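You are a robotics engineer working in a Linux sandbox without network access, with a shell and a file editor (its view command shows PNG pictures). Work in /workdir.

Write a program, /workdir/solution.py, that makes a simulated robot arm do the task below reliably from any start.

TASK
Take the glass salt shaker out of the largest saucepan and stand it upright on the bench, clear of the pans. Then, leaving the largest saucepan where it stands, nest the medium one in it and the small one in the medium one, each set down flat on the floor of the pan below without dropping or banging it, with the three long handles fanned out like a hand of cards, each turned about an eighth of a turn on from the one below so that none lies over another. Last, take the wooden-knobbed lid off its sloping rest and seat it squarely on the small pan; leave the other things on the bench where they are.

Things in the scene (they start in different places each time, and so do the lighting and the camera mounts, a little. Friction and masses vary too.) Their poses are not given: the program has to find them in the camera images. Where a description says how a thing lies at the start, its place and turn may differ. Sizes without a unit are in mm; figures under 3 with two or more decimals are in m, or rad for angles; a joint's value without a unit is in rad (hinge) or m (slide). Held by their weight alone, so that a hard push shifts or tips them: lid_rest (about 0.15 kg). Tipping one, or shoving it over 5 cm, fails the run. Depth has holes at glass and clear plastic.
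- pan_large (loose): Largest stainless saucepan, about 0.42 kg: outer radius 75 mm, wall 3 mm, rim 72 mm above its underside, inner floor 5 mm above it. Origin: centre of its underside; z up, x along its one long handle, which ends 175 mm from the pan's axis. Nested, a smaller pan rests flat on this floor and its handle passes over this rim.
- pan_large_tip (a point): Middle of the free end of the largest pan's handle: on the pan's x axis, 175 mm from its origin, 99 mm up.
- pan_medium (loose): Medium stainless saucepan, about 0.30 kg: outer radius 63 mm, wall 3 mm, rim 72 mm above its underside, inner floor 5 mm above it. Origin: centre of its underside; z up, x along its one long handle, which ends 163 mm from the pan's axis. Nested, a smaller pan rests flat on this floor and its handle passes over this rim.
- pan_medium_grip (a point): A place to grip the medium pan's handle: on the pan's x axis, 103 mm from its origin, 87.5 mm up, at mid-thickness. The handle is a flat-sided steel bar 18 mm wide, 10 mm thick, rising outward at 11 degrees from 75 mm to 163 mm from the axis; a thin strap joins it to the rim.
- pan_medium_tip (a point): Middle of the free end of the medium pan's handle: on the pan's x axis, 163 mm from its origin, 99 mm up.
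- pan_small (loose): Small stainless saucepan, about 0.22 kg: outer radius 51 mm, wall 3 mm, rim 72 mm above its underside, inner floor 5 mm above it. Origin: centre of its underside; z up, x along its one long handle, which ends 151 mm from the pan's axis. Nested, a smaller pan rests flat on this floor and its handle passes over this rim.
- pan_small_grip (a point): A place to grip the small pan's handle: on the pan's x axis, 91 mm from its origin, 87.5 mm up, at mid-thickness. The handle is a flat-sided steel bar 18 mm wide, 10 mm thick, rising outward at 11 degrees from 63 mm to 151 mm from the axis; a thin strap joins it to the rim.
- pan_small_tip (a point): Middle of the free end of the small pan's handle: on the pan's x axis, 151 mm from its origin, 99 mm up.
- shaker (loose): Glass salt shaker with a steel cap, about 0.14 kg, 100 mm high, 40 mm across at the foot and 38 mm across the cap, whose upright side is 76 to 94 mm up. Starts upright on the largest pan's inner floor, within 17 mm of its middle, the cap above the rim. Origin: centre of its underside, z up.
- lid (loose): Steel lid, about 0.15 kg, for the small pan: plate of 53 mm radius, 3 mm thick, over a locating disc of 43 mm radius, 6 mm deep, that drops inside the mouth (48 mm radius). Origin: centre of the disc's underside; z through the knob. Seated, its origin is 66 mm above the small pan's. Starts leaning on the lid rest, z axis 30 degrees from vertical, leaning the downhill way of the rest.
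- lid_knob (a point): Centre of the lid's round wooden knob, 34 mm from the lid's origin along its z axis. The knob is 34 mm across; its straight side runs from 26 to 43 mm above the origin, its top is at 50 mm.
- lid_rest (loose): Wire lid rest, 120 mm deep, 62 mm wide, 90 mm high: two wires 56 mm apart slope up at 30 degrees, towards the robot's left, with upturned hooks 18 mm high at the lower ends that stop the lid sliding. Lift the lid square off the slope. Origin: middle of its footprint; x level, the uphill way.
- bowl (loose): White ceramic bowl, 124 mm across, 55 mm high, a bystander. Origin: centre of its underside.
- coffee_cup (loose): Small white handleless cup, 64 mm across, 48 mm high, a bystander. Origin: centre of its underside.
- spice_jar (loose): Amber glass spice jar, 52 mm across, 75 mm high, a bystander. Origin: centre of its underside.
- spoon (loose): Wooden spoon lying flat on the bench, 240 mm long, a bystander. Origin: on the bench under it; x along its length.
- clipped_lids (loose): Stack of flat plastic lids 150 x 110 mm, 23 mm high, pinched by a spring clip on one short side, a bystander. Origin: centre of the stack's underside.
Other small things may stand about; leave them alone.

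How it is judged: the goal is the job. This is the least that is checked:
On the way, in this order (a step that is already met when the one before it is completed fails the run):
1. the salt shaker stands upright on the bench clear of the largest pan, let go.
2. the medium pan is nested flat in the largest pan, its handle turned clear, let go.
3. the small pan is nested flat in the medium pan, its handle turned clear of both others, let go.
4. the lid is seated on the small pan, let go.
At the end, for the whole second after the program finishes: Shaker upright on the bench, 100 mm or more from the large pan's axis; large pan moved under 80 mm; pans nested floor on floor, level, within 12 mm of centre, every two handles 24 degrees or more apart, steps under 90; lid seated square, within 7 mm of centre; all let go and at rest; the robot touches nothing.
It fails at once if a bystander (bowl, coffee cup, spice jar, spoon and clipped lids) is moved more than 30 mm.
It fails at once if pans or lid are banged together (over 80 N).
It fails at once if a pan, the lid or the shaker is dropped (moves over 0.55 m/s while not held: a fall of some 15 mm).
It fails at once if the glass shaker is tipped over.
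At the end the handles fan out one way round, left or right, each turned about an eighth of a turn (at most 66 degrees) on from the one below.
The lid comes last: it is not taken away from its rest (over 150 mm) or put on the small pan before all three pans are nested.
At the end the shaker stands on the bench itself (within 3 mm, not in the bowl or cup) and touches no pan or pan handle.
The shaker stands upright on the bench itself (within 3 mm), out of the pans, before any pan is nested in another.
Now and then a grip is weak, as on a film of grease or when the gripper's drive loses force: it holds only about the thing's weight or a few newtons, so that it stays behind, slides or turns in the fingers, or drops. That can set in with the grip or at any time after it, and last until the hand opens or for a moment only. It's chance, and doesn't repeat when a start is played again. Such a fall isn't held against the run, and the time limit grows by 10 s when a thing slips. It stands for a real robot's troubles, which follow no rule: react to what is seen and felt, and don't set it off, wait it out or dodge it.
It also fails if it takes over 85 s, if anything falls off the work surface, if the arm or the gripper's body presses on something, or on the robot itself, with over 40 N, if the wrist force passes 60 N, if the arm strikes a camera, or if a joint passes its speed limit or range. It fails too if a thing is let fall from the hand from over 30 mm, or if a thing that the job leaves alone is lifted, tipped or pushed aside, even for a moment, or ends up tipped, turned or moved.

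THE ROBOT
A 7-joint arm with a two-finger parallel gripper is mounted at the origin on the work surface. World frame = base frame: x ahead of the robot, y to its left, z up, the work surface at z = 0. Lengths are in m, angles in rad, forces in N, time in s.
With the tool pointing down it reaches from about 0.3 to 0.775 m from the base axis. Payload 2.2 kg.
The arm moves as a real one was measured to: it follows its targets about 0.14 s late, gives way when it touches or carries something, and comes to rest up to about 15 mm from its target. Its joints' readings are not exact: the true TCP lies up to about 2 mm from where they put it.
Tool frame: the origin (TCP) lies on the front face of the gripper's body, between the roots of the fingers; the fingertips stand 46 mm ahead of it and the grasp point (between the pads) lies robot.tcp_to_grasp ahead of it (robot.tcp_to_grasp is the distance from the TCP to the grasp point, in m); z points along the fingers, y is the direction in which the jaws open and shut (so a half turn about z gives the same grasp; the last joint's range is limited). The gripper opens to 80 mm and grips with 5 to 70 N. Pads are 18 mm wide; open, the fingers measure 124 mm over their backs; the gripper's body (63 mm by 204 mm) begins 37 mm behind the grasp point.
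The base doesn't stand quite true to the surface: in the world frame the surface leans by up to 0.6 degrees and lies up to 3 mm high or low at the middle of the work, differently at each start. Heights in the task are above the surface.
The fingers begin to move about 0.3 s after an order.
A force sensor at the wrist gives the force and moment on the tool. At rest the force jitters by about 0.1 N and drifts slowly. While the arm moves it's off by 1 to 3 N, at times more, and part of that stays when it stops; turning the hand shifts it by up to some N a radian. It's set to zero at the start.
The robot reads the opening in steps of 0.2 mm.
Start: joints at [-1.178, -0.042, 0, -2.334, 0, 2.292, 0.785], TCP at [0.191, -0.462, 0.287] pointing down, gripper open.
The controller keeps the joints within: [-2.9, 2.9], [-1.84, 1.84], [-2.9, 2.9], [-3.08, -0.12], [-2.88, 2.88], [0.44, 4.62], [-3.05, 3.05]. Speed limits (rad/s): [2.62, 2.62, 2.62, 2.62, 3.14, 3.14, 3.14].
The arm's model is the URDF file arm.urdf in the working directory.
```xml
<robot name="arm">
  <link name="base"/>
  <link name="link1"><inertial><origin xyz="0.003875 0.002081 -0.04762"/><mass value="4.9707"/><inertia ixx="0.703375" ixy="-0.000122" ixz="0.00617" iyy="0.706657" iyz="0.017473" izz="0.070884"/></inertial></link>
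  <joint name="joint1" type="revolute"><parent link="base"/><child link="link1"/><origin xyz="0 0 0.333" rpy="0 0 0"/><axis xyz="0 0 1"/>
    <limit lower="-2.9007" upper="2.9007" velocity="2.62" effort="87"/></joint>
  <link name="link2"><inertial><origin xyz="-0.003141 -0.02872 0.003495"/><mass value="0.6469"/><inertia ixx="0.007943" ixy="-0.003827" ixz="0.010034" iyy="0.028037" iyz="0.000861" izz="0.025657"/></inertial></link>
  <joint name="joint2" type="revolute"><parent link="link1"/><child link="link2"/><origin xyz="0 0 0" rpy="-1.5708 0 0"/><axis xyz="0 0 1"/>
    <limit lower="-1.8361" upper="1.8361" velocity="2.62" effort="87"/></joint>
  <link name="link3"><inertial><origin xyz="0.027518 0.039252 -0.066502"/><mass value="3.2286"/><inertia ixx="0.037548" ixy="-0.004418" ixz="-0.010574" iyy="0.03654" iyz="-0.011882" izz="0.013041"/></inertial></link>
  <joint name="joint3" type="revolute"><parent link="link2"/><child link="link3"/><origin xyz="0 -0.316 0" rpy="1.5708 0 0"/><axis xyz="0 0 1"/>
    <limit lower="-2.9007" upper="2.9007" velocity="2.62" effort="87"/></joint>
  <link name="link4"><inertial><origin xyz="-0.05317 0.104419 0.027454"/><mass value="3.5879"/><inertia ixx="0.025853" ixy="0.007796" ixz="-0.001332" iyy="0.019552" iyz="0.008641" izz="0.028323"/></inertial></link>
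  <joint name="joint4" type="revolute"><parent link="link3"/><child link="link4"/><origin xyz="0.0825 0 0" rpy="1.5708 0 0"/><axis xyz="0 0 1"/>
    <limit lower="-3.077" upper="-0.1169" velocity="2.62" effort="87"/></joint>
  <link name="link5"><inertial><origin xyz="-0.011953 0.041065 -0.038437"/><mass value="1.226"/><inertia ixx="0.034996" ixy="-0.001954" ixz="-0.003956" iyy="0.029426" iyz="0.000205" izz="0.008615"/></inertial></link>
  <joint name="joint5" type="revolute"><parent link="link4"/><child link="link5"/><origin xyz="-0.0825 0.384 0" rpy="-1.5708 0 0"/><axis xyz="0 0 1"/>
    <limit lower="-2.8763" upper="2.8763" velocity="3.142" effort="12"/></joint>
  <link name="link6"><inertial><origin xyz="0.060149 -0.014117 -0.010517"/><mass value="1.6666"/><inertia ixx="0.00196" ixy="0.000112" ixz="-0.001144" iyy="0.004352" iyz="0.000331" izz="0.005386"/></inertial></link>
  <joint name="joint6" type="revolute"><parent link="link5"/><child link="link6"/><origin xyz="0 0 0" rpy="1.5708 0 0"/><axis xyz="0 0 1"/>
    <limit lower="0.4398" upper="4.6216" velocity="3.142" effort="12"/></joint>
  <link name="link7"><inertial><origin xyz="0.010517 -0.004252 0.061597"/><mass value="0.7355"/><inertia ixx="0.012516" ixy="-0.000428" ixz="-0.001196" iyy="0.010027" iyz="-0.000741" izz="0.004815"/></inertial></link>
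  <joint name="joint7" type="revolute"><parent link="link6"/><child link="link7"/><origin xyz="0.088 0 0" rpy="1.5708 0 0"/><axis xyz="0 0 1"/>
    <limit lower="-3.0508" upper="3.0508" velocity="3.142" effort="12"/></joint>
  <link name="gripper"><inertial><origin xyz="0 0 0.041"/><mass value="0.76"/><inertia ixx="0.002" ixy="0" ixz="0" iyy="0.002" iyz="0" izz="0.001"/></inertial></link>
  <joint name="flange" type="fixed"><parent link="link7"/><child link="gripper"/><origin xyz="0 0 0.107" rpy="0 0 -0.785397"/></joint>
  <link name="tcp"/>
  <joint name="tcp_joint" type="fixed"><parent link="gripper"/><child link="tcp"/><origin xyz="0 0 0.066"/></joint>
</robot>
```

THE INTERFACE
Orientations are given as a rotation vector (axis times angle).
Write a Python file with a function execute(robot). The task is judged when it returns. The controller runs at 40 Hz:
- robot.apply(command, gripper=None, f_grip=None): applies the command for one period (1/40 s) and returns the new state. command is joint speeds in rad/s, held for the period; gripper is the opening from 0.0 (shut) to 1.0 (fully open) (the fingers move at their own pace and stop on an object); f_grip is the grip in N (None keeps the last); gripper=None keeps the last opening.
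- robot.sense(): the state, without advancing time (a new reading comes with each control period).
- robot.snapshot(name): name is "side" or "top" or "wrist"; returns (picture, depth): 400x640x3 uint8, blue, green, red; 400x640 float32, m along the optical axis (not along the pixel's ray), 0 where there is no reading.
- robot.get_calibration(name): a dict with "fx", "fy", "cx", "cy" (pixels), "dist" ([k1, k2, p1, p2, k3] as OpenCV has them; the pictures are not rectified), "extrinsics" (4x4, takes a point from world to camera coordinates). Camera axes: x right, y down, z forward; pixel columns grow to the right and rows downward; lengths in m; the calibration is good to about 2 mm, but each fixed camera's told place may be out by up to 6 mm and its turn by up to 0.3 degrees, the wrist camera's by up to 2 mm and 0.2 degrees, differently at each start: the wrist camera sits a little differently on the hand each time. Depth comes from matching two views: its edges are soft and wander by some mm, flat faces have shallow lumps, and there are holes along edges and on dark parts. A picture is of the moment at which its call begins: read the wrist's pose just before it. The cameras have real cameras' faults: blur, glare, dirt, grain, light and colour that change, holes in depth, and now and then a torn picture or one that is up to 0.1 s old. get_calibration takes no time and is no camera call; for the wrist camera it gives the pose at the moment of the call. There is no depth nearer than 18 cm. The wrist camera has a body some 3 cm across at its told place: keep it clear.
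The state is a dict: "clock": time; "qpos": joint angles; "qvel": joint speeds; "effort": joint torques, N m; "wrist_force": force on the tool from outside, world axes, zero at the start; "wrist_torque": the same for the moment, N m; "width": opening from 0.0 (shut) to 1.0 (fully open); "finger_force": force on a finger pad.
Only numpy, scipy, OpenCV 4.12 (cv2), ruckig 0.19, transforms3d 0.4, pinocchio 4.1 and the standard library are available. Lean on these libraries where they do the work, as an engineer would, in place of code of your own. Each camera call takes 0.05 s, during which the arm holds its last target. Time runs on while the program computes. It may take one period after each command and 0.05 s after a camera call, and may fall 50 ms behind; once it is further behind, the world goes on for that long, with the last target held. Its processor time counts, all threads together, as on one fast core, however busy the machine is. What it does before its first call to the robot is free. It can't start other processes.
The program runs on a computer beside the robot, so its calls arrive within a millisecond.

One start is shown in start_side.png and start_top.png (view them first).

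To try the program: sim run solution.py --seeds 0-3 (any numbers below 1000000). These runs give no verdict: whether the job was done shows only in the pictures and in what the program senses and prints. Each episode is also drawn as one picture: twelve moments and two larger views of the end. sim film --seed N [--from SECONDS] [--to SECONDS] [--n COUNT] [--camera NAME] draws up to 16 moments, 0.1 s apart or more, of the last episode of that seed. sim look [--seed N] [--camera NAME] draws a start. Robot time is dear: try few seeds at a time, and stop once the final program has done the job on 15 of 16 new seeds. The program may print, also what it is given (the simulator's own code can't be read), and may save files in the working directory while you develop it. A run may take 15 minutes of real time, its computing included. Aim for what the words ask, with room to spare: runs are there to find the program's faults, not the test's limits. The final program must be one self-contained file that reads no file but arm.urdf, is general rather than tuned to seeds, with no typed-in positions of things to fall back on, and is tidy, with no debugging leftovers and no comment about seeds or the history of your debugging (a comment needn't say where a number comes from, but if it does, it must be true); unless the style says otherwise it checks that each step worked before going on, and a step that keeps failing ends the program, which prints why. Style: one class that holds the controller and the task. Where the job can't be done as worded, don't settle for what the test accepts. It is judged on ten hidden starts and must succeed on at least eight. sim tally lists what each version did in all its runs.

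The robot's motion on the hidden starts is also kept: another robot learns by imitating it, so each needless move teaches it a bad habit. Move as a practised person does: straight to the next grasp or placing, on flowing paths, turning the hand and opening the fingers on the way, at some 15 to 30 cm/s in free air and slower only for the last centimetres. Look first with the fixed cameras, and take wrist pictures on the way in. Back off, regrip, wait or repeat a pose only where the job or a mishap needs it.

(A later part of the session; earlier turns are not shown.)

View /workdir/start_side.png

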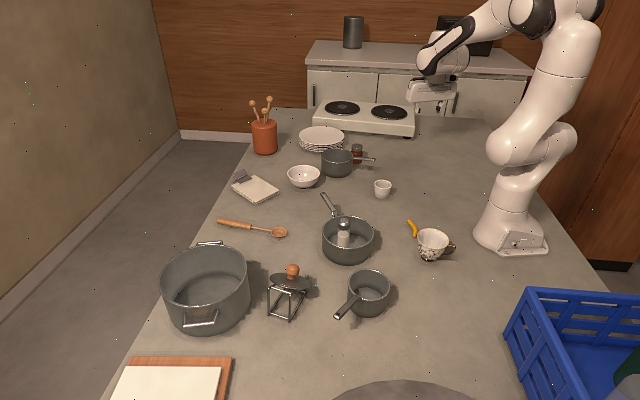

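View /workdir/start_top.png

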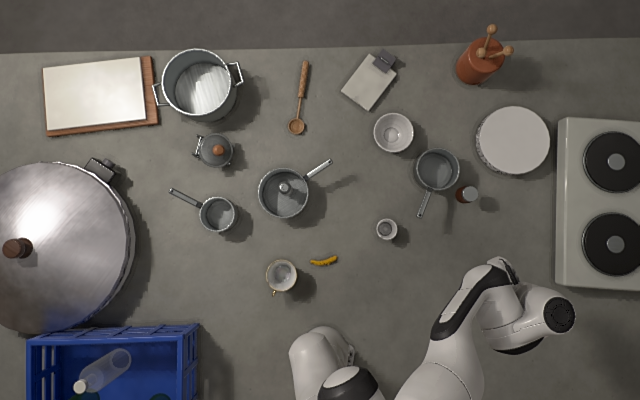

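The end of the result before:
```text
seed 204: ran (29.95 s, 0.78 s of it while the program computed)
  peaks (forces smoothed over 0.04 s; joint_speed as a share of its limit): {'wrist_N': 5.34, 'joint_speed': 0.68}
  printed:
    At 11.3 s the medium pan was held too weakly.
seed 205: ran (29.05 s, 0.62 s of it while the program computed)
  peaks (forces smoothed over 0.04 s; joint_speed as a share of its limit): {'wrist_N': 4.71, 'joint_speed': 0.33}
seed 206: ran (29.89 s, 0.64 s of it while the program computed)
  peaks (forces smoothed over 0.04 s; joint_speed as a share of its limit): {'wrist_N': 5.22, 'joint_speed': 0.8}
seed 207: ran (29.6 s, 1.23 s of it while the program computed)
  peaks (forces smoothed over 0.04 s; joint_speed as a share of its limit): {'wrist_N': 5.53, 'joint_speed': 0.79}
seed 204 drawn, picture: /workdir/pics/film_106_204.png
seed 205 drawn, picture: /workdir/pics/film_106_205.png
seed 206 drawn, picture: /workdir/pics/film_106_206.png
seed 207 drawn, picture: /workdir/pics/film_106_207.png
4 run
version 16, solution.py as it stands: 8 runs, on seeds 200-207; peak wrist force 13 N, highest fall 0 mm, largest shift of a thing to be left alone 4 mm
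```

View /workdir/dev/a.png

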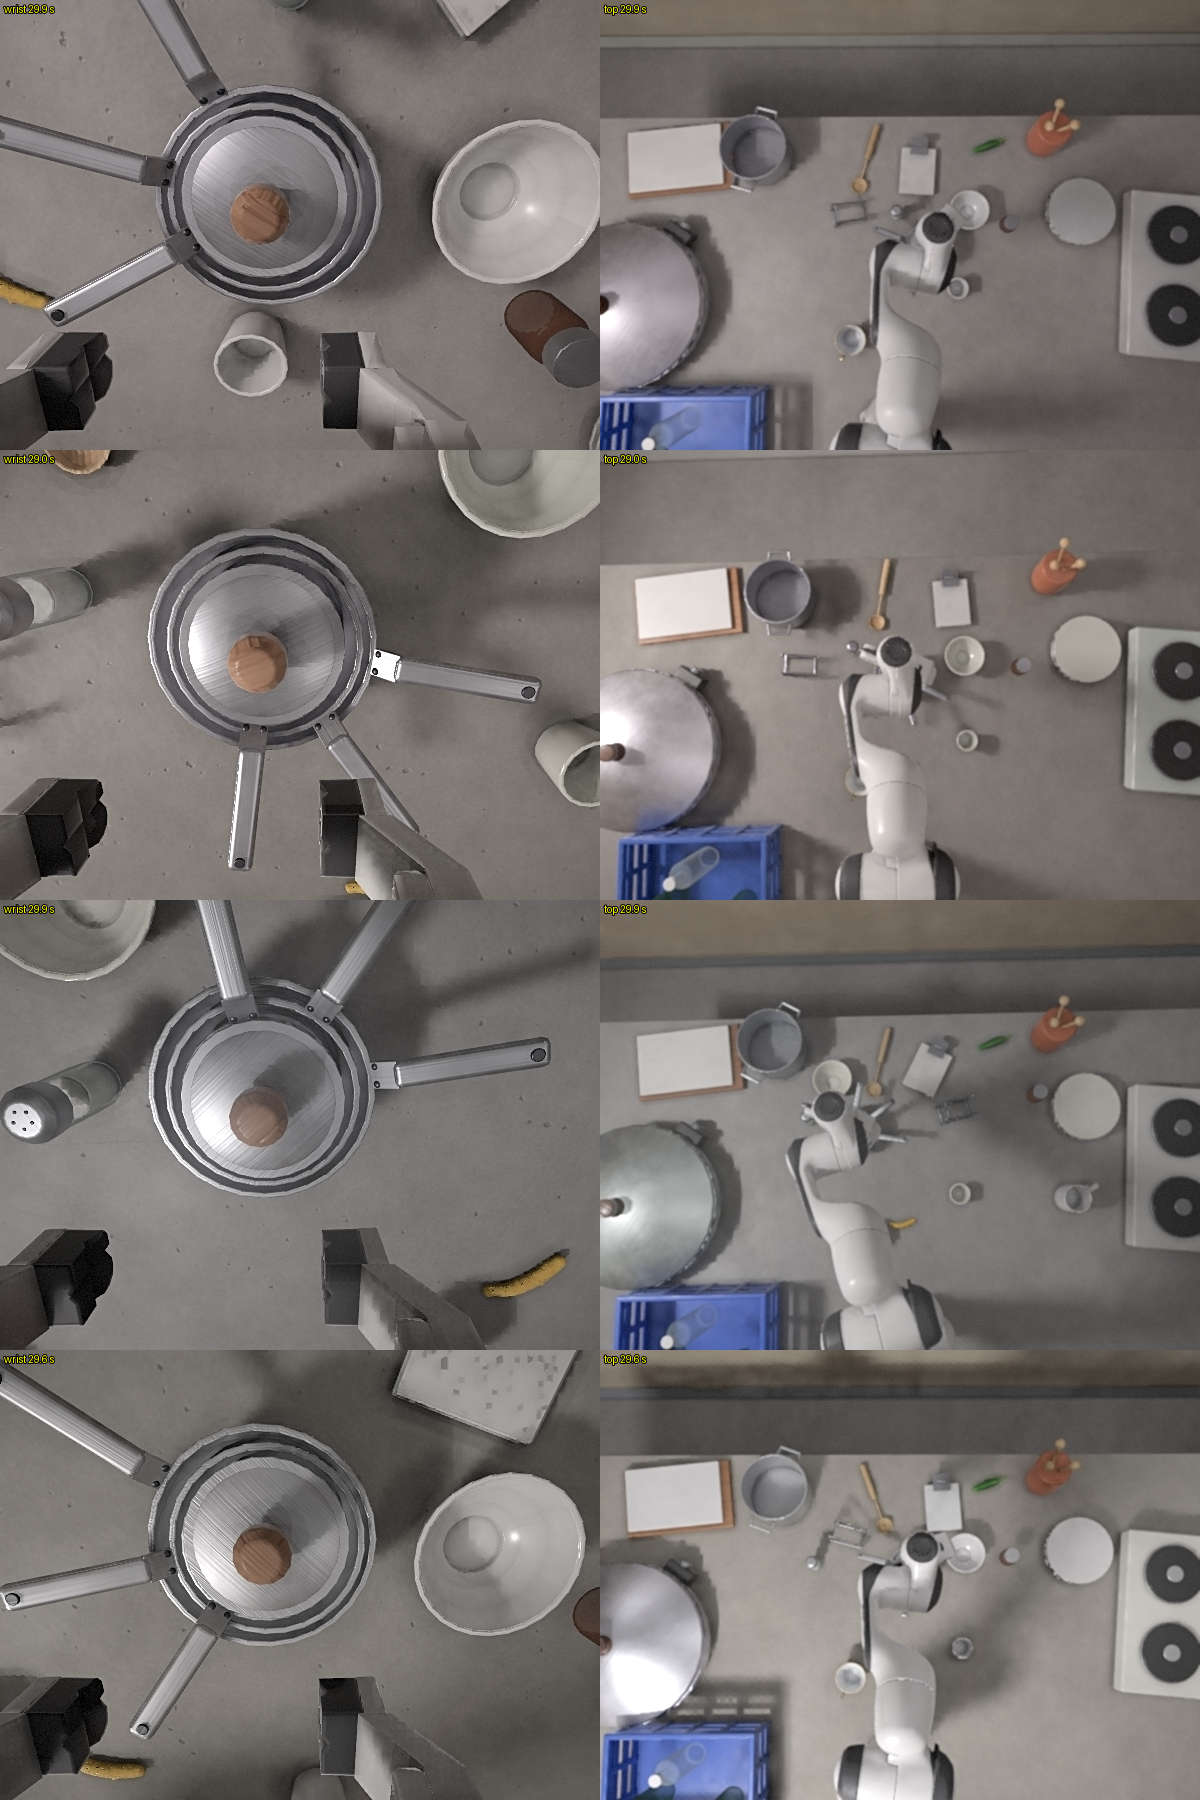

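```bash
cd /workdir && sim run solution.py --seeds 208-211 | tee /tmp/o.txt; python3 dev/ends.py $(grep -o '/workdir/pics/[^ ]*png' /tmp/o.txt); sim tally | grep "as it stands"
```

View /workdir/dev/a.png

```text
seed 208: ran (28.9 s, 0.65 s of it while the program computed)
  peaks (forces smoothed over 0.04 s; joint_speed as a share of its limit): {'wrist_N': 8.47, 'joint_speed': 0.77}
seed 209: ran (29.89 s, 0.82 s of it while the program computed)
  peaks (forces smoothed over 0.04 s; joint_speed as a share of its limit): {'wrist_N': 5.95, 'joint_speed': 0.77}
  printed:
    At 11.5 s the medium pan was held too weakly.
seed 210: ran (30.6 s, 0.68 s of it while the program computed)
  peaks (forces smoothed over 0.04 s; joint_speed as a share of its limit): {'wrist_N': 5.83, 'joint_speed': 0.8}
seed 211: ran (29.97 s, 0.72 s of it while the program computed)
  peaks (forces smoothed over 0.04 s; joint_speed as a share of its limit): {'wrist_N': 8.09, 'joint_speed': 0.65}
  printed:
    At 11.9 s the medium pan was held too weakly.
seed 208 drawn, picture: /workdir/pics/film_110_208.png
seed 209 drawn, picture: /workdir/pics/film_110_209.png
seed 210 drawn, picture: /workdir/pics/film_110_210.png
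seed 211 drawn, picture: /workdir/pics/film_110_211.png
4 run
version 16, solution.py as it stands: 12 runs, on seeds 200-211; peak wrist force 13 N, highest fall 0 mm, largest shift of a thing to be left alone 4 mm
```

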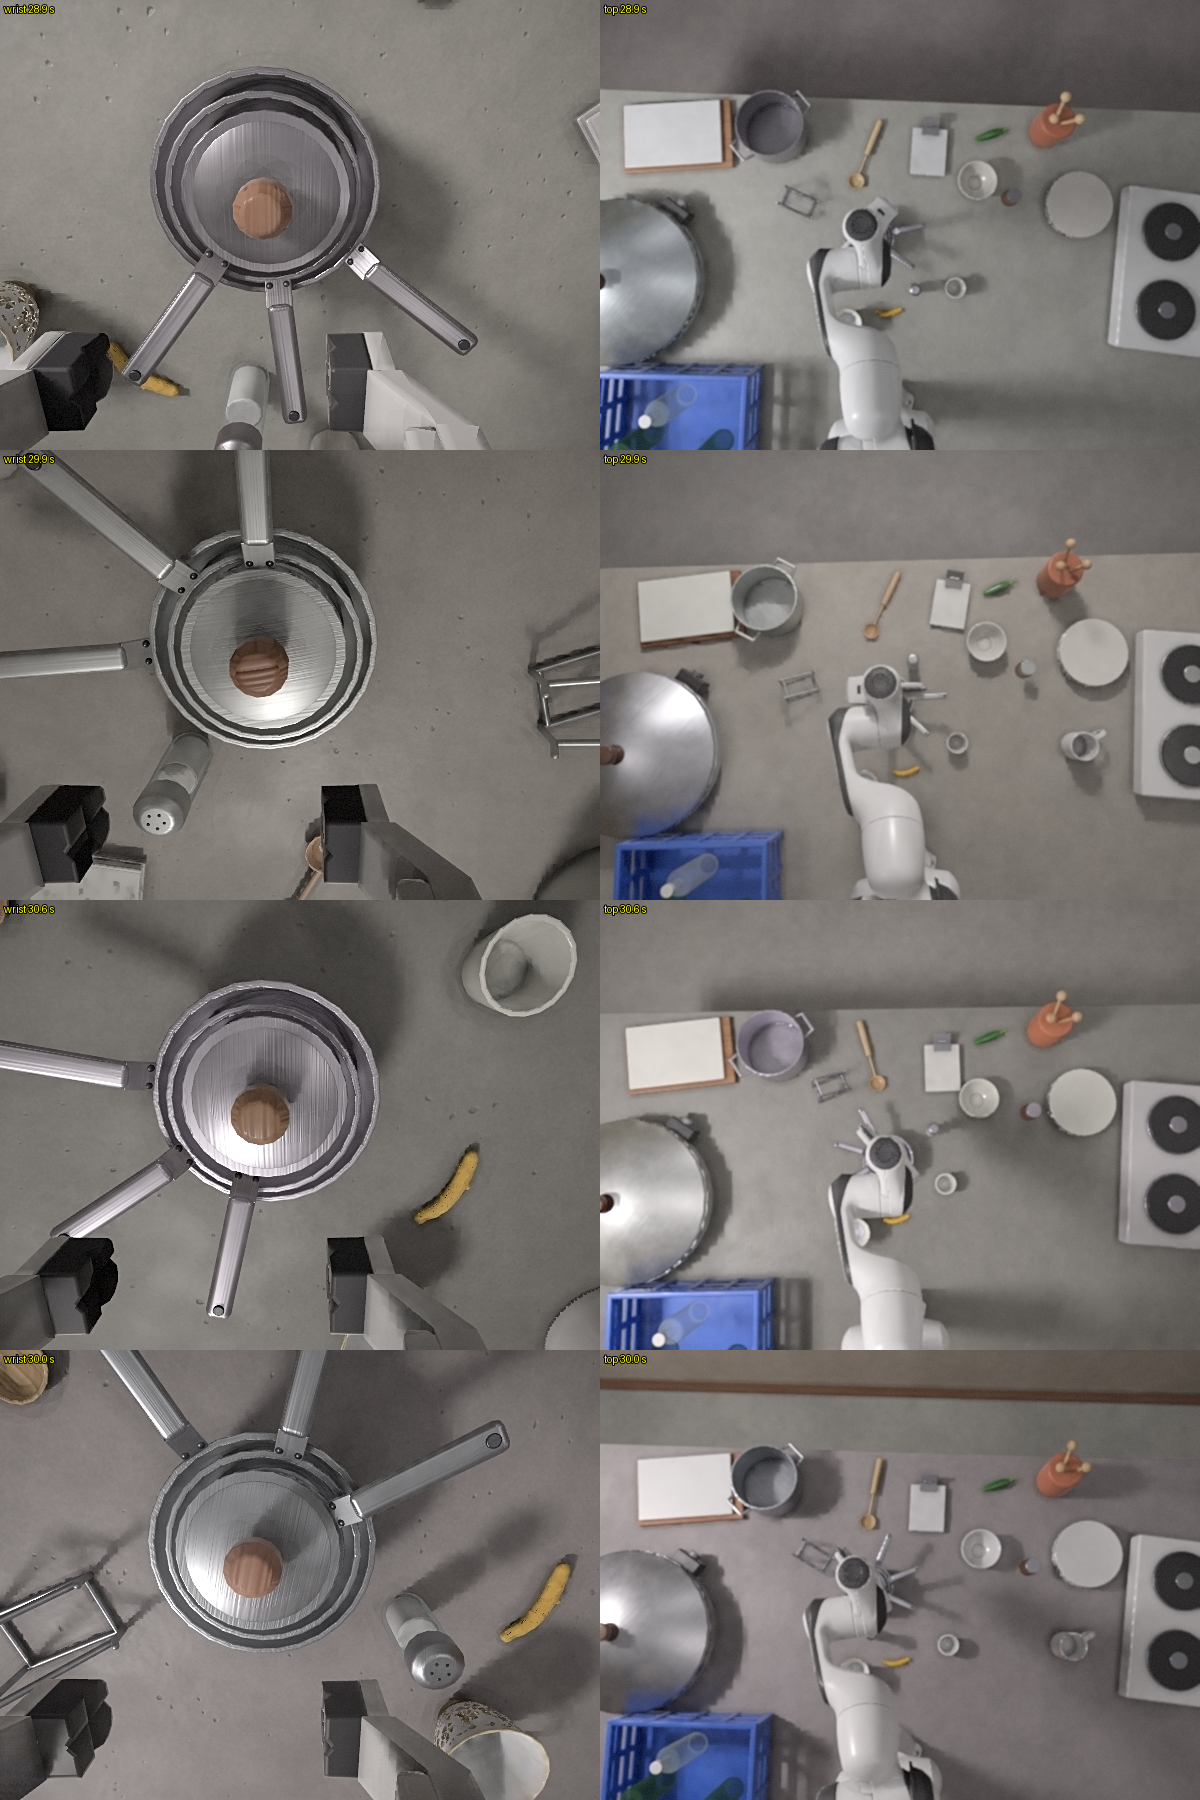

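```bash
cd /workdir && sim run solution.py --seeds 212-215 | tee /tmp/o.txt; python3 dev/ends.py $(grep -o '/workdir/pics/[^ ]*png' /tmp/o.txt); sim tally; grep -niE "seed|debug|todo:|open\(|pickle" solution.py; wc -l solution.py
```

View /workdir/dev/a.png

```text
seed 212: ran (29.64 s, 0.92 s of it while the program computed)
  peaks (forces smoothed over 0.04 s; joint_speed as a share of its limit): {'wrist_N': 5.76, 'joint_speed': 0.78}
seed 213: ran (29.81 s, 0.53 s of it while the program computed)
  peaks (forces smoothed over 0.04 s; joint_speed as a share of its limit): {'wrist_N': 7.0, 'joint_speed': 0.72}
seed 214: ran (28.36 s, 0.66 s of it while the program computed)
  peaks (forces smoothed over 0.04 s; joint_speed as a share of its limit): {'wrist_N': 8.42, 'joint_speed': 0.76}
seed 215: ran (29.64 s, 0.59 s of it while the program computed)
  peaks (forces smoothed over 0.04 s; joint_speed as a share of its limit): {'wrist_N': 7.39, 'joint_speed': 0.4}
seed 212 drawn, picture: /workdir/pics/film_114_212.png
seed 213 drawn, picture: /workdir/pics/film_114_213.png
seed 214 drawn, picture: /workdir/pics/film_114_214.png
seed 215 drawn, picture: /workdir/pics/film_114_215.png
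4 run
versions 1-5: 20 runs
version 6, dev/recorded.py: 4 runs, on seeds 5-8; peak wrist force 26 N, highest fall 25 mm, largest shift of a thing to be left alone 2 mm
version 7, dev/recorded.py: 4 runs, on seeds 5-8; peak wrist force 48 N, highest fall 95 mm, largest shift of a thing to be left alone 23 mm
version 8, dev/droop.py: 2 runs, on seeds 3,5; peak wrist force 6 N, highest fall 0 mm, largest shift of a thing to be left alone 0 mm
version 9, dev/recorded.py: 4 runs, on seeds 9-12; peak wrist force 15 N, highest fall 77 mm, largest shift of a thing to be left alone 21 mm
version 10, dev/recorded.py: 4 runs, on seeds 13-16; peak wrist force 18 N, highest fall 74 mm, largest shift of a thing to be left alone 1 mm
version 11, solution.py: 8 runs, on seeds 100-107; peak wrist force 13 N, highest fall 0 mm, largest shift of a thing to be left alone 9 mm
version 12, dev/recorded.py: 5 runs, on seeds 100-101,105-107; peak wrist force 15 N, highest fall 1 mm, largest shift of a thing to be left alone 2 mm
version 13, dev/grab2.py: 40 runs, on seeds 20-59; peak wrist force 0 N, highest fall 0 mm, largest shift of a thing to be left alone 0 mm
version 14, dev/recorded.py: 4 runs, on seeds 28,49,57,105; peak wrist force 12 N, highest fall 6 mm, largest shift of a thing to be left alone 1 mm
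version 15, dev/recorded.py: 2 runs, on seeds 28,105; peak wrist force 6 N, highest fall 0 mm, largest shift of a thing to be left alone 1 mm
version 16, solution.py as it stands: 16 runs, on seeds 200-215; peak wrist force 13 N, highest fall 0 mm, largest shift of a thing to be left alone 27 mm
version 17, dev/recorded.py: 1 runs, on seeds 202; peak wrist force 6 N, highest fall 0 mm, largest shift of a thing to be left alone 0 mm
845:            for thing in todo:
1290:                if todo:
1296:                if todo:
1315 solution.py
```

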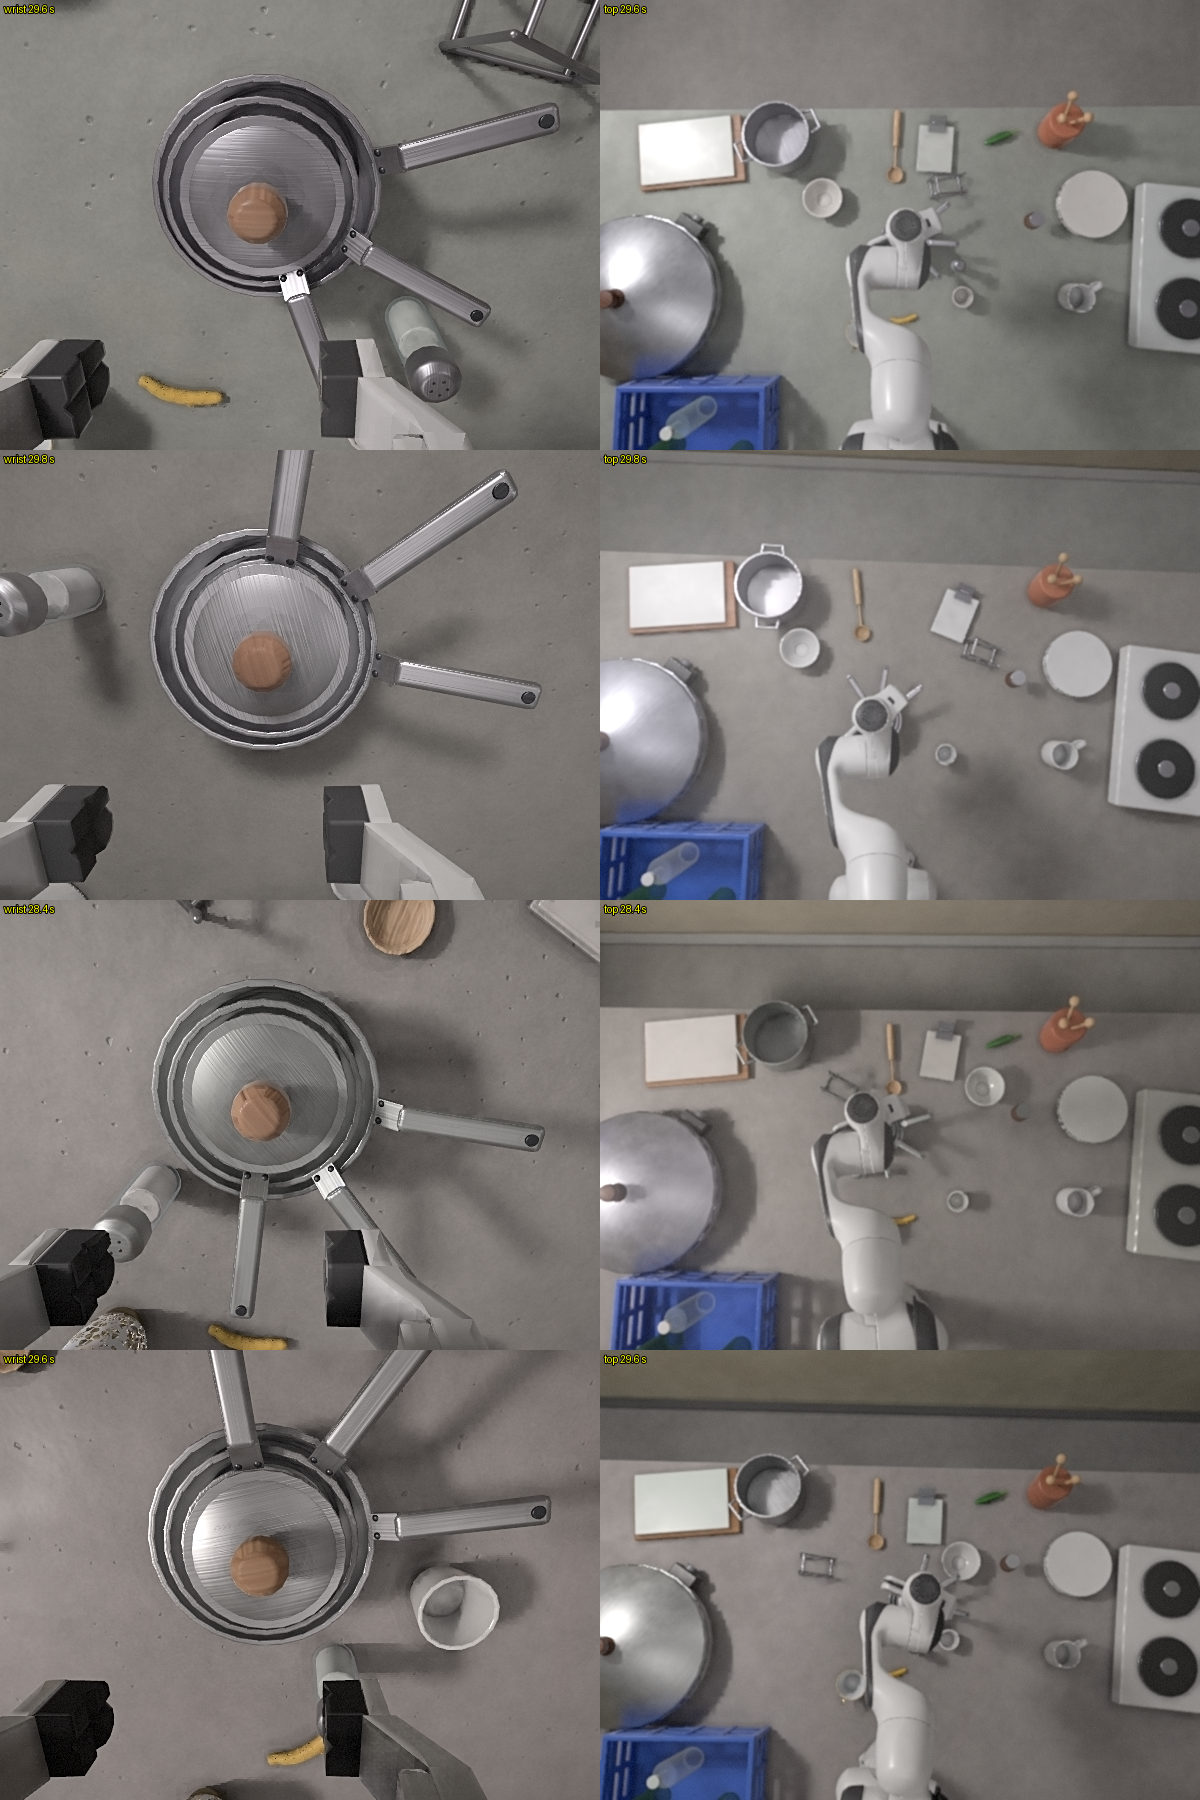

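```bash
cd /workdir && for s in 212 213 214 215; do sim look --seed $s --camera top; done | grep -o '/workdir.*png' > /tmp/l.txt; python3 - <<'E'
import cv2,numpy as np
o=[]
for s,f in zip(range(212,216),open('/tmp/l.txt').read().split()):
    a=cv2.imread(f); b=cv2.imread(f'pics/film_114_{s}.png')[675:,600:]; print(a.shape,b.shape)
    a=cv2.resize(a,None,fx=1.125,fy=1.125)[:,60:660]
    o.append(np.hstack([cv2.resize(x[100:340,150:500],None,fx=2,fy=2,interpolation=cv2.INTER_CUBIC) for x in (a,b)]))
cv2.imwrite('dev/a.png',np.vstack(o))
E
```

View /workdir/dev/a.png

```text
(400, 640, 3) (450, 600, 3)
(400, 640, 3) (450, 600, 3)
(400, 640, 3) (450, 600, 3)
(400, 640, 3) (450, 600, 3)
```

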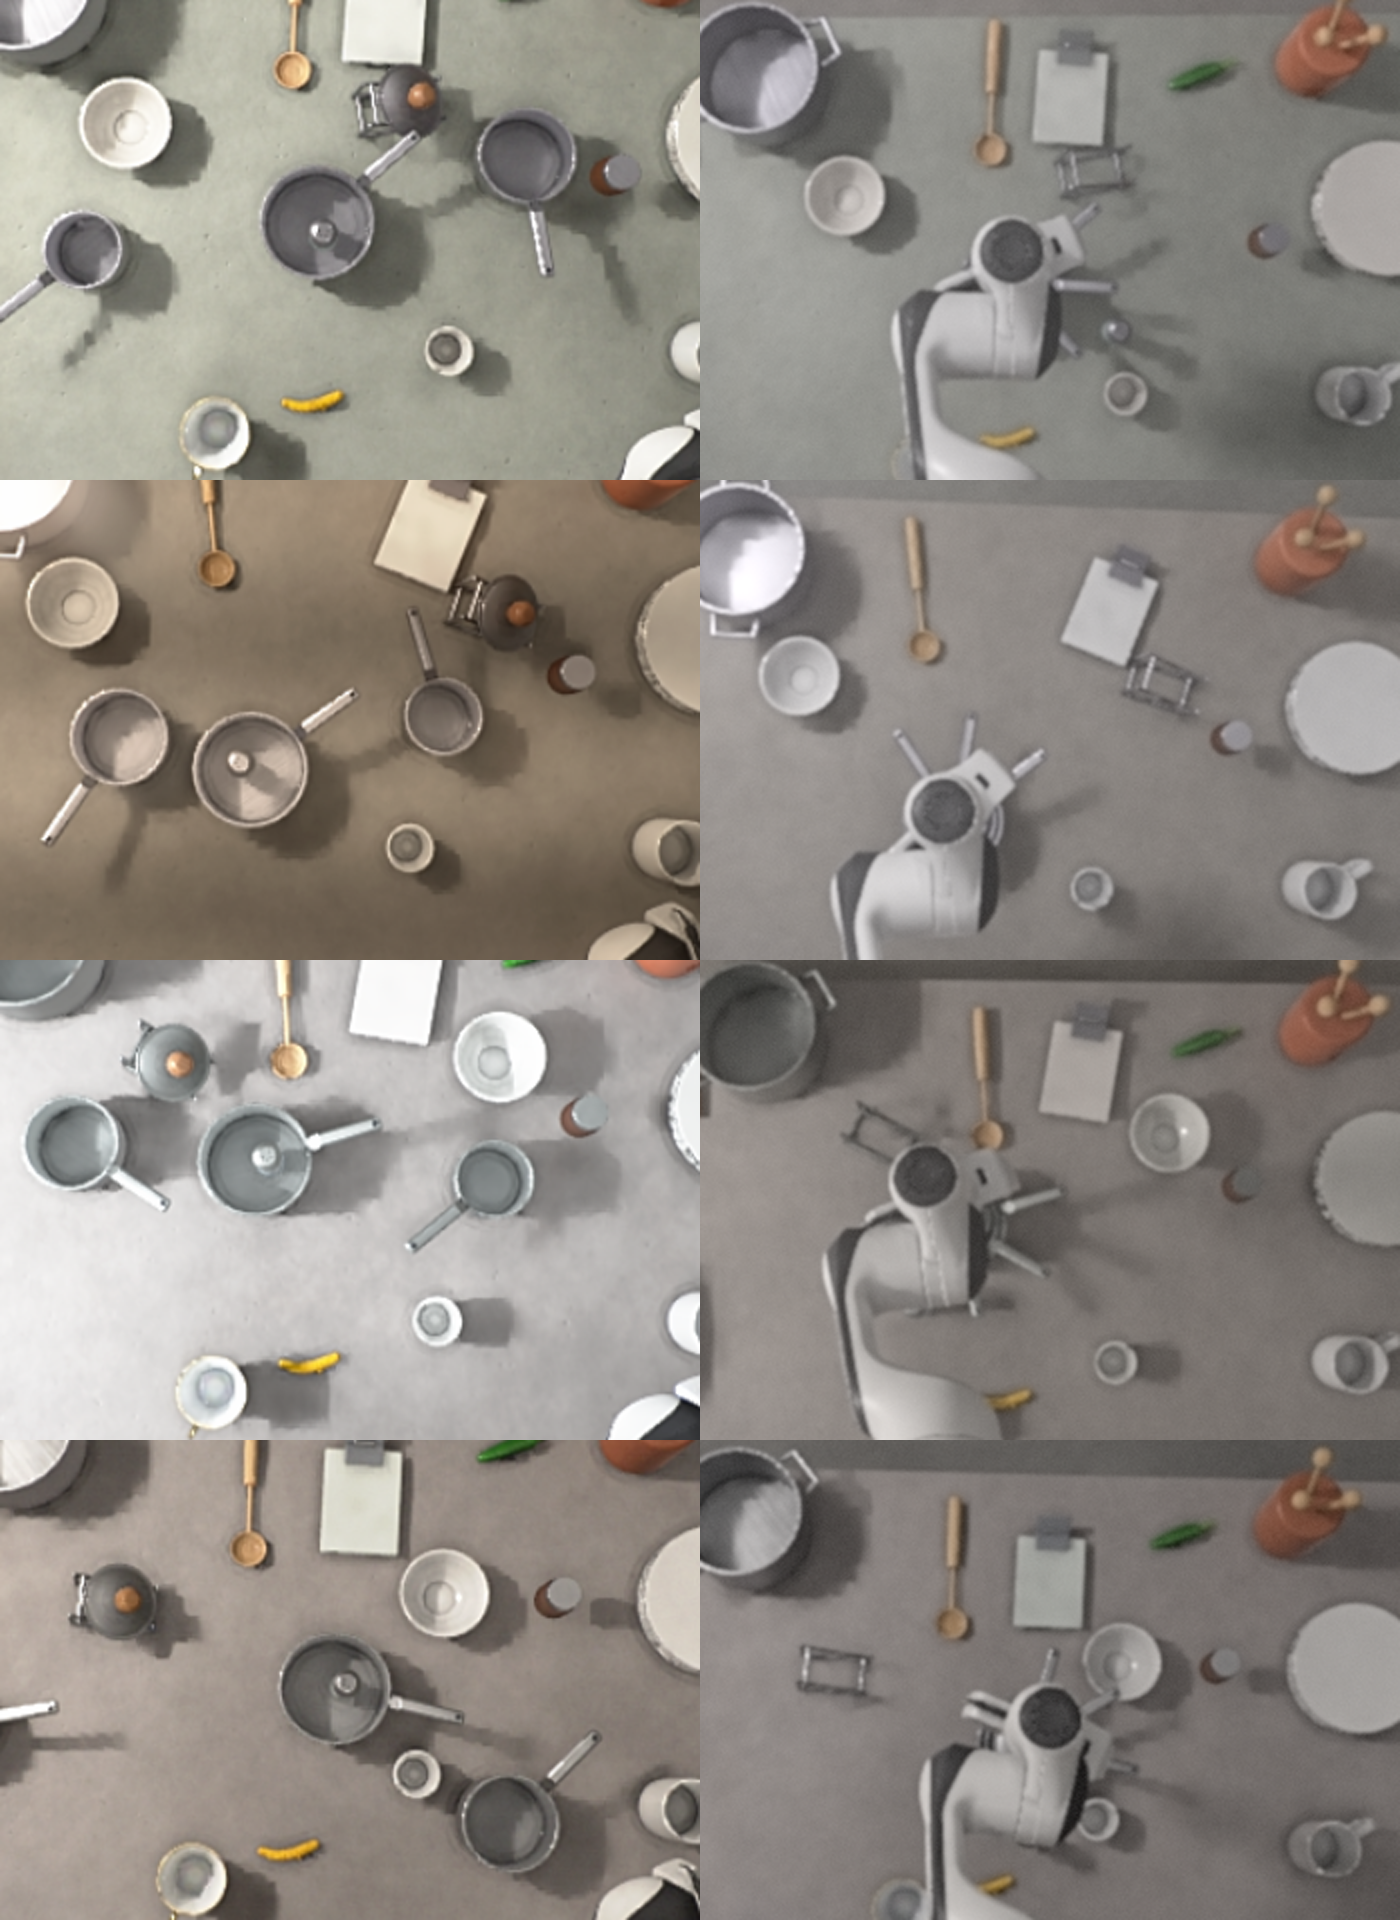

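```bash
cd /workdir && for s in 212 213 214 215; do sim film --seed $s --from 0 --to 28.3 --n 4 --camera top; done | grep -o '/workdir.*png' > /tmp/l.txt; python3 - <<'E'
import cv2,numpy as np
o=[]
for f in open('/tmp/l.txt').read().split():
    a=cv2.imread(f); print(a.shape); o.append(a)
cv2.imwrite('dev/a.png',cv2.resize(np.vstack(o),None,fx=1.6,fy=1.6,interpolation=cv2.INTER_CUBIC))
E
```

View /workdir/dev/a.png

```text
(900, 1200, 3)
(900, 1200, 3)
(900, 1200, 3)
(900, 1200, 3)
```

```text
read_image /workdir/dev/a.png failed: ret.returncode=1, ret.stderr=b'convert: the picture is 1920x5760 pixels; each side may be at most 4096\n'
```

```bash
cd /workdir && python3 - <<'E'
import cv2,numpy as np
o=[]
for f in open('/tmp/l.txt').read().split():
    a=cv2.imread(f); s,e=a[:450,:600],a[450:,600:]; g=lambda x:cv2.equalizeHist(cv2.cvtColor(x,6))
    d=np.dstack([g(s),g(s),g(e)])
    o.append(np.hstack([cv2.resize(x[130:330,190:490],None,fx=2.2,fy=2.2,interpolation=cv2.INTER_CUBIC) for x in (s,e,d)]))
cv2.imwrite('dev/a.png',np.vstack(o))
E
```

View /workdir/dev/a.png

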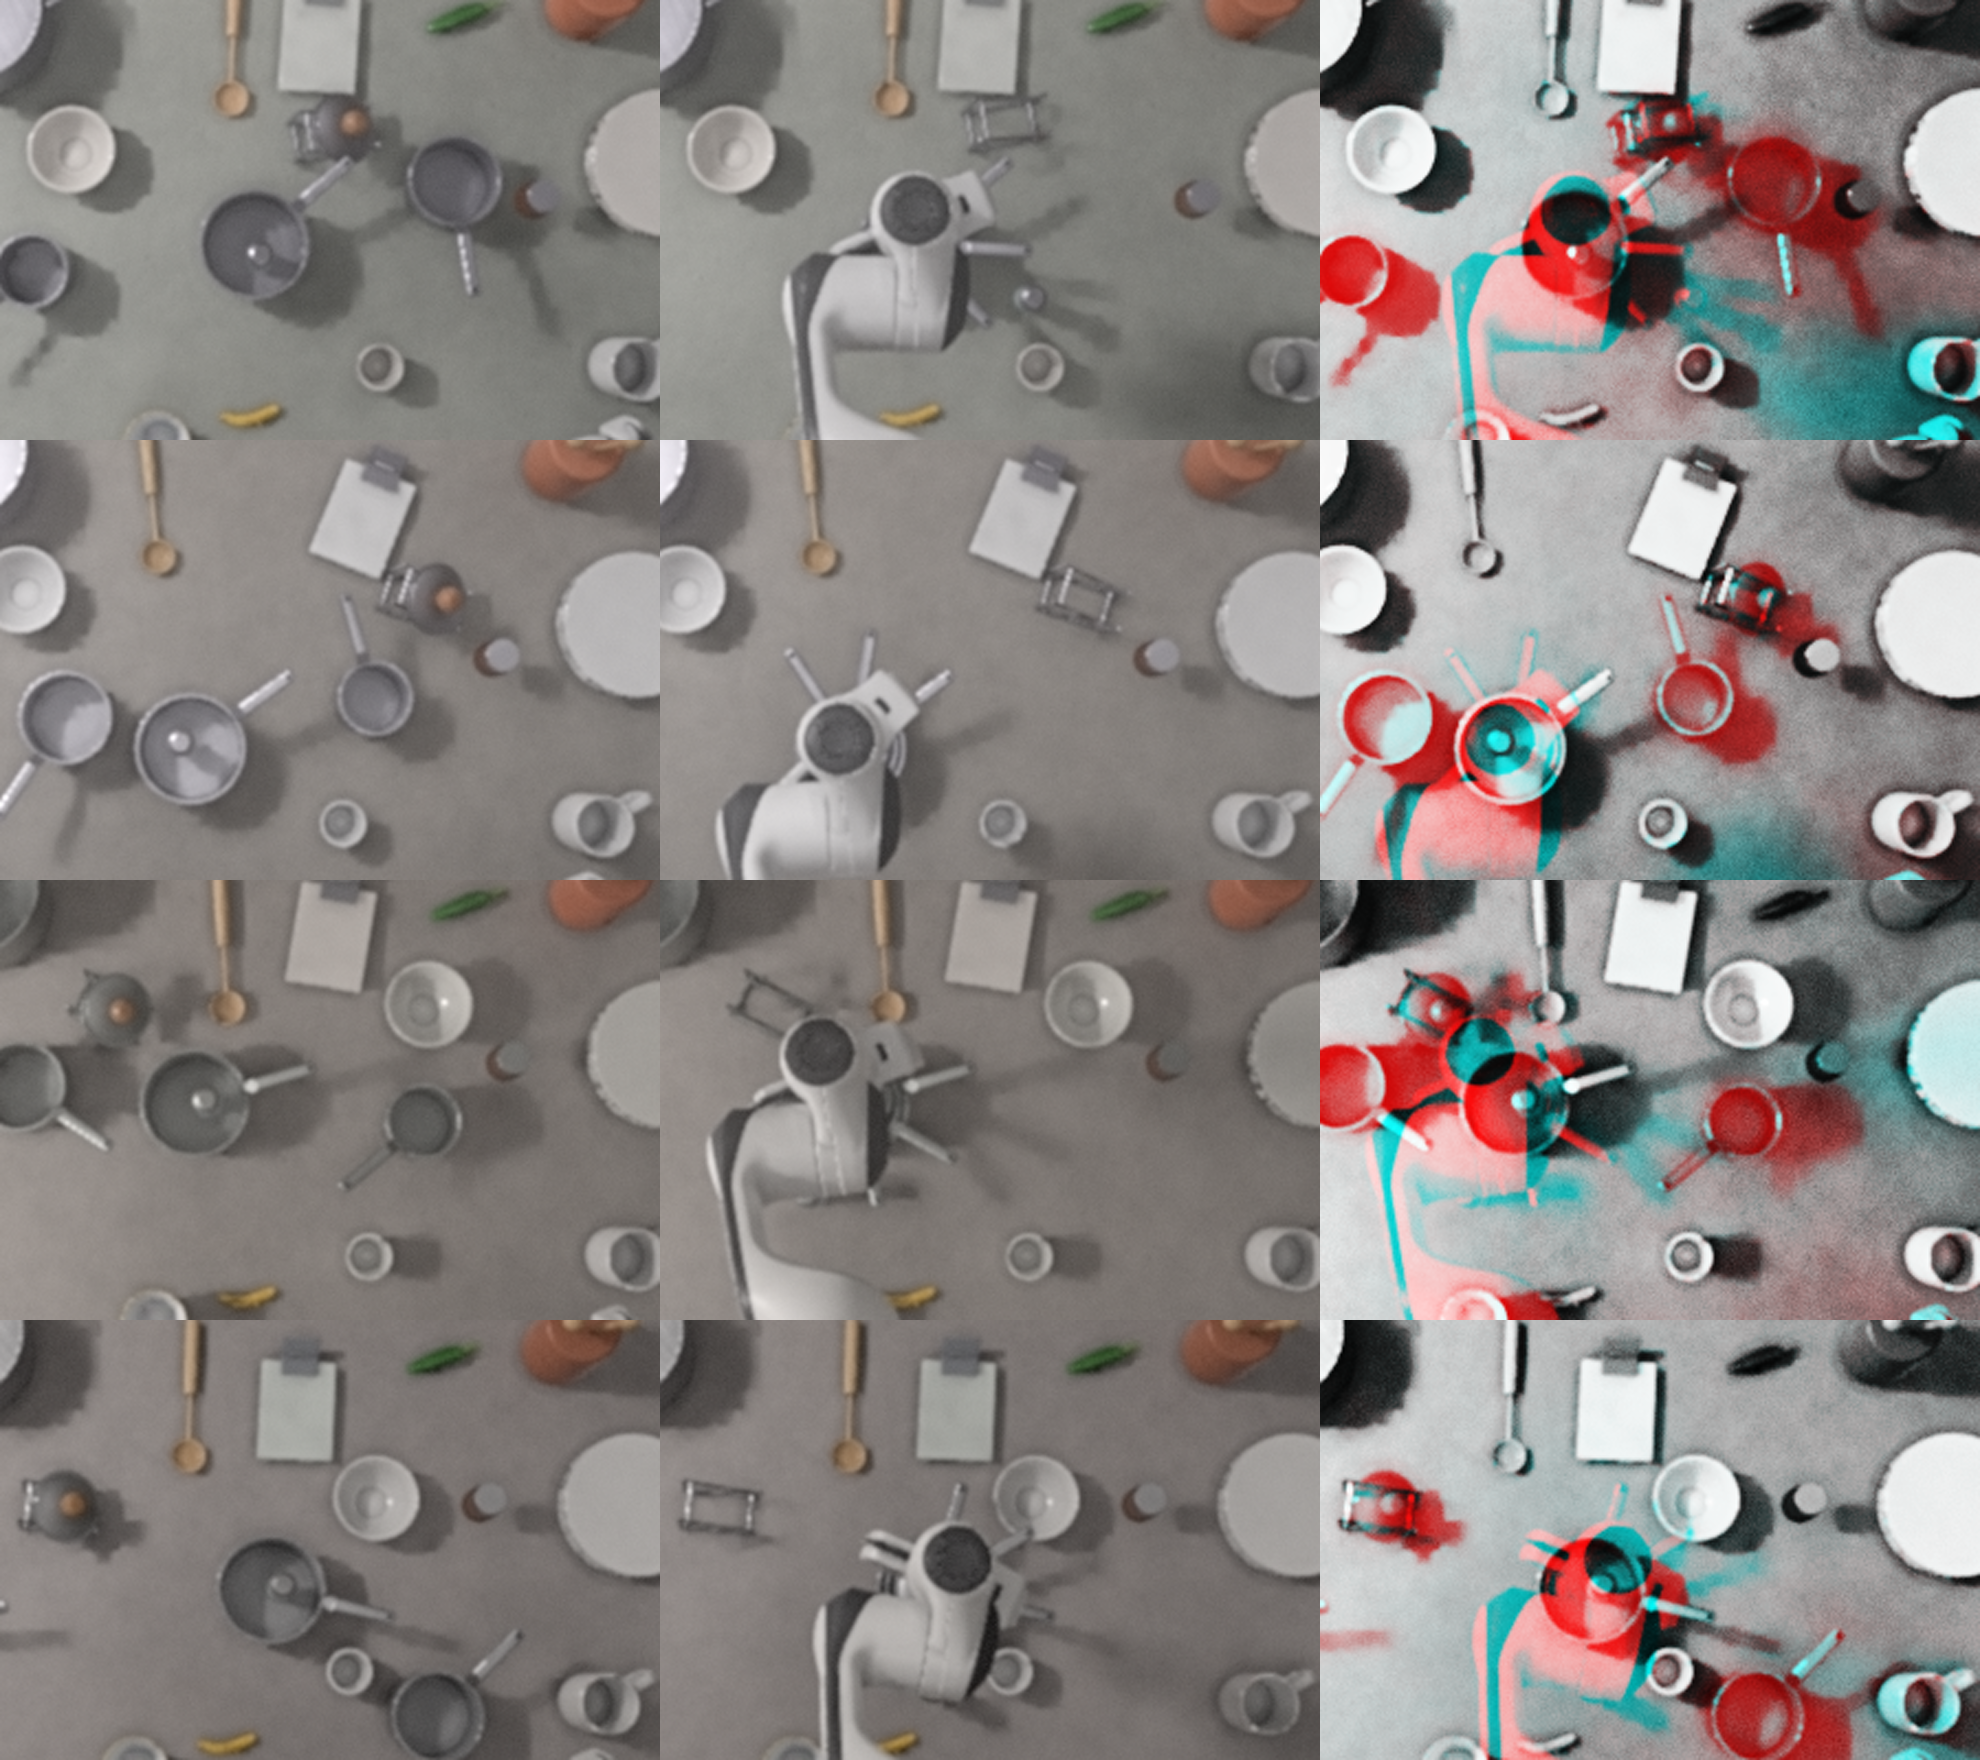

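```bash
cd /workdir && sim film --seed 212 --from 22.6 --to 26.4 --n 16 --camera wrist; python3 -c "import ast;ast.parse(open('solution.py').read())"; sed -n 1,75p solution.py
```

```text
picture: /workdir/pics/part_19_212.png
"""Take the shaker out of the large saucepan, nest the three pans with fanned handles, seat the lid.

A pose, of the hand or of a thing, is the vector (x, y, z, yaw, tilt about x, tilt about y) in
world axes. The hand's pose is that of its grasp point; with no tilt its fingers point down.
"""
from collections import deque, namedtuple
from dataclasses import dataclass
from itertools import product

import cv2
import numpy as np
import pinocchio as pin
import ruckig
from scipy import ndimage, optimize
from scipy.spatial import cKDTree

DT = 1 / 40
UP = np.array([0, 0, 1.0, 0, 0, 0])

# The arm's servo, as identified from its joint torques: springs and dampers at the joints and
# at the flange, working against dry friction.
JOINT_STIFFNESS = np.diag([40.0, 30, 50, 25, 35, 25, 10])
JOINT_DAMPING = np.diag([4.0, 6, 5, 5, 3, 2, 1])
FLANGE_STIFFNESS = np.diag([400.0] * 3 + [15.0] * 3)
FLANGE_DAMPING = np.diag([37.0] * 3 + [2.0] * 3)
FRICTION = np.array([0.7, 1.3, 0.6, 0.8, 0.4, 0.45, 0.35])
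SERVO_DELAY = 0.04
HAND_MOMENT = 0.15  # N m read at the wrist for each m/s^2 that the hand is swung sideways

# Motion: (speed, acceleration) of the grasp point.
TRAVEL, DESCENT, CAREFUL = (0.28, 0.9), (0.22, 0.6), (0.16, 0.5)
SEEK, CREEP = (0.07, 0.5), (0.02, 0.3)
TURN_SPEED, TURN_ACCELERATION, JOINT_SPEED = 1.8, 4.5, 1.0
VIEW_RISE = 0.125  # hand this far above a grip: the wrist camera has depth on the thing
INSPECT_HEIGHT = 0.24  # hand this high: a pan in it stands out against the bench

# The things.
RIM, FLOOR, LID_SEAT = 0.072, 0.005, 0.066
HANDLE_SLOPE = np.tan(np.radians(11))
HANGING = np.radians(55)  # a pan hanging freely from the grip has swung down this far
LID_LEAN = np.radians(30)
MAX_OPENING = 0.080
FINGER_ROOM = 0.024  # the fingers open this much wider than what they go round
TIGHT_ROOM = 0.013   # or this much, round a handle with something close beside it
LEVEL = np.radians(2)  # a smaller tilt counts as none
FANS = np.radians([45, -45, 37, -37, 53, -53])  # turn from each handle to the next, best first

# The map of the bench: its near right corner, its cell size and its number of cells.
MAP_CORNER, CELL, MAP_SHAPE = np.array([0.16, -0.60]), 0.004, (180, 300)

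PRESS = 12  # N: the most that a thing is pushed down with
MOST_DROOP = np.radians(32)  # up to this, the hand tilts to level a pan that has swung down
LOOSE_GRIP = 10  # N: a pan can turn in the fingers but not leave them
MAX_TRIES = 4


# How the hand sits on a thing: the point gripped (in the thing's frame), the hand's yaw from the
# thing's, and how much less than the thing the hand leans towards the thing's x axis.
Hold = namedtuple("Hold", "point yaw upright")


class Mishap(Exception):
    """A step went wrong and may be tried again."""

    def __init__(self, thing, what):
        super().__init__(f"the {thing.name} {what}")
        self.thing = thing


class Failure(Exception):
    """The job can't go on."""


@dataclass(eq=False)
class Thing:
```

View /workdir/pics/part_19_212.png

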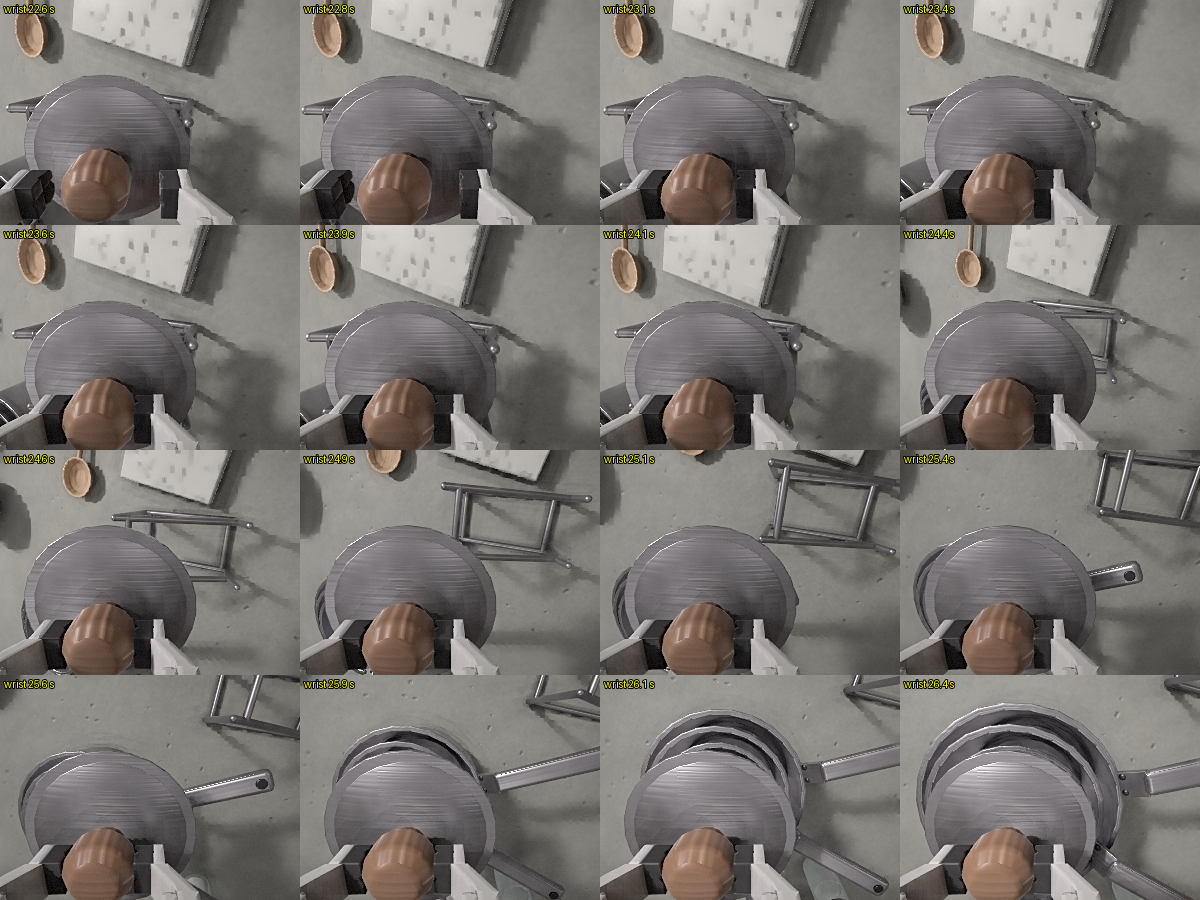

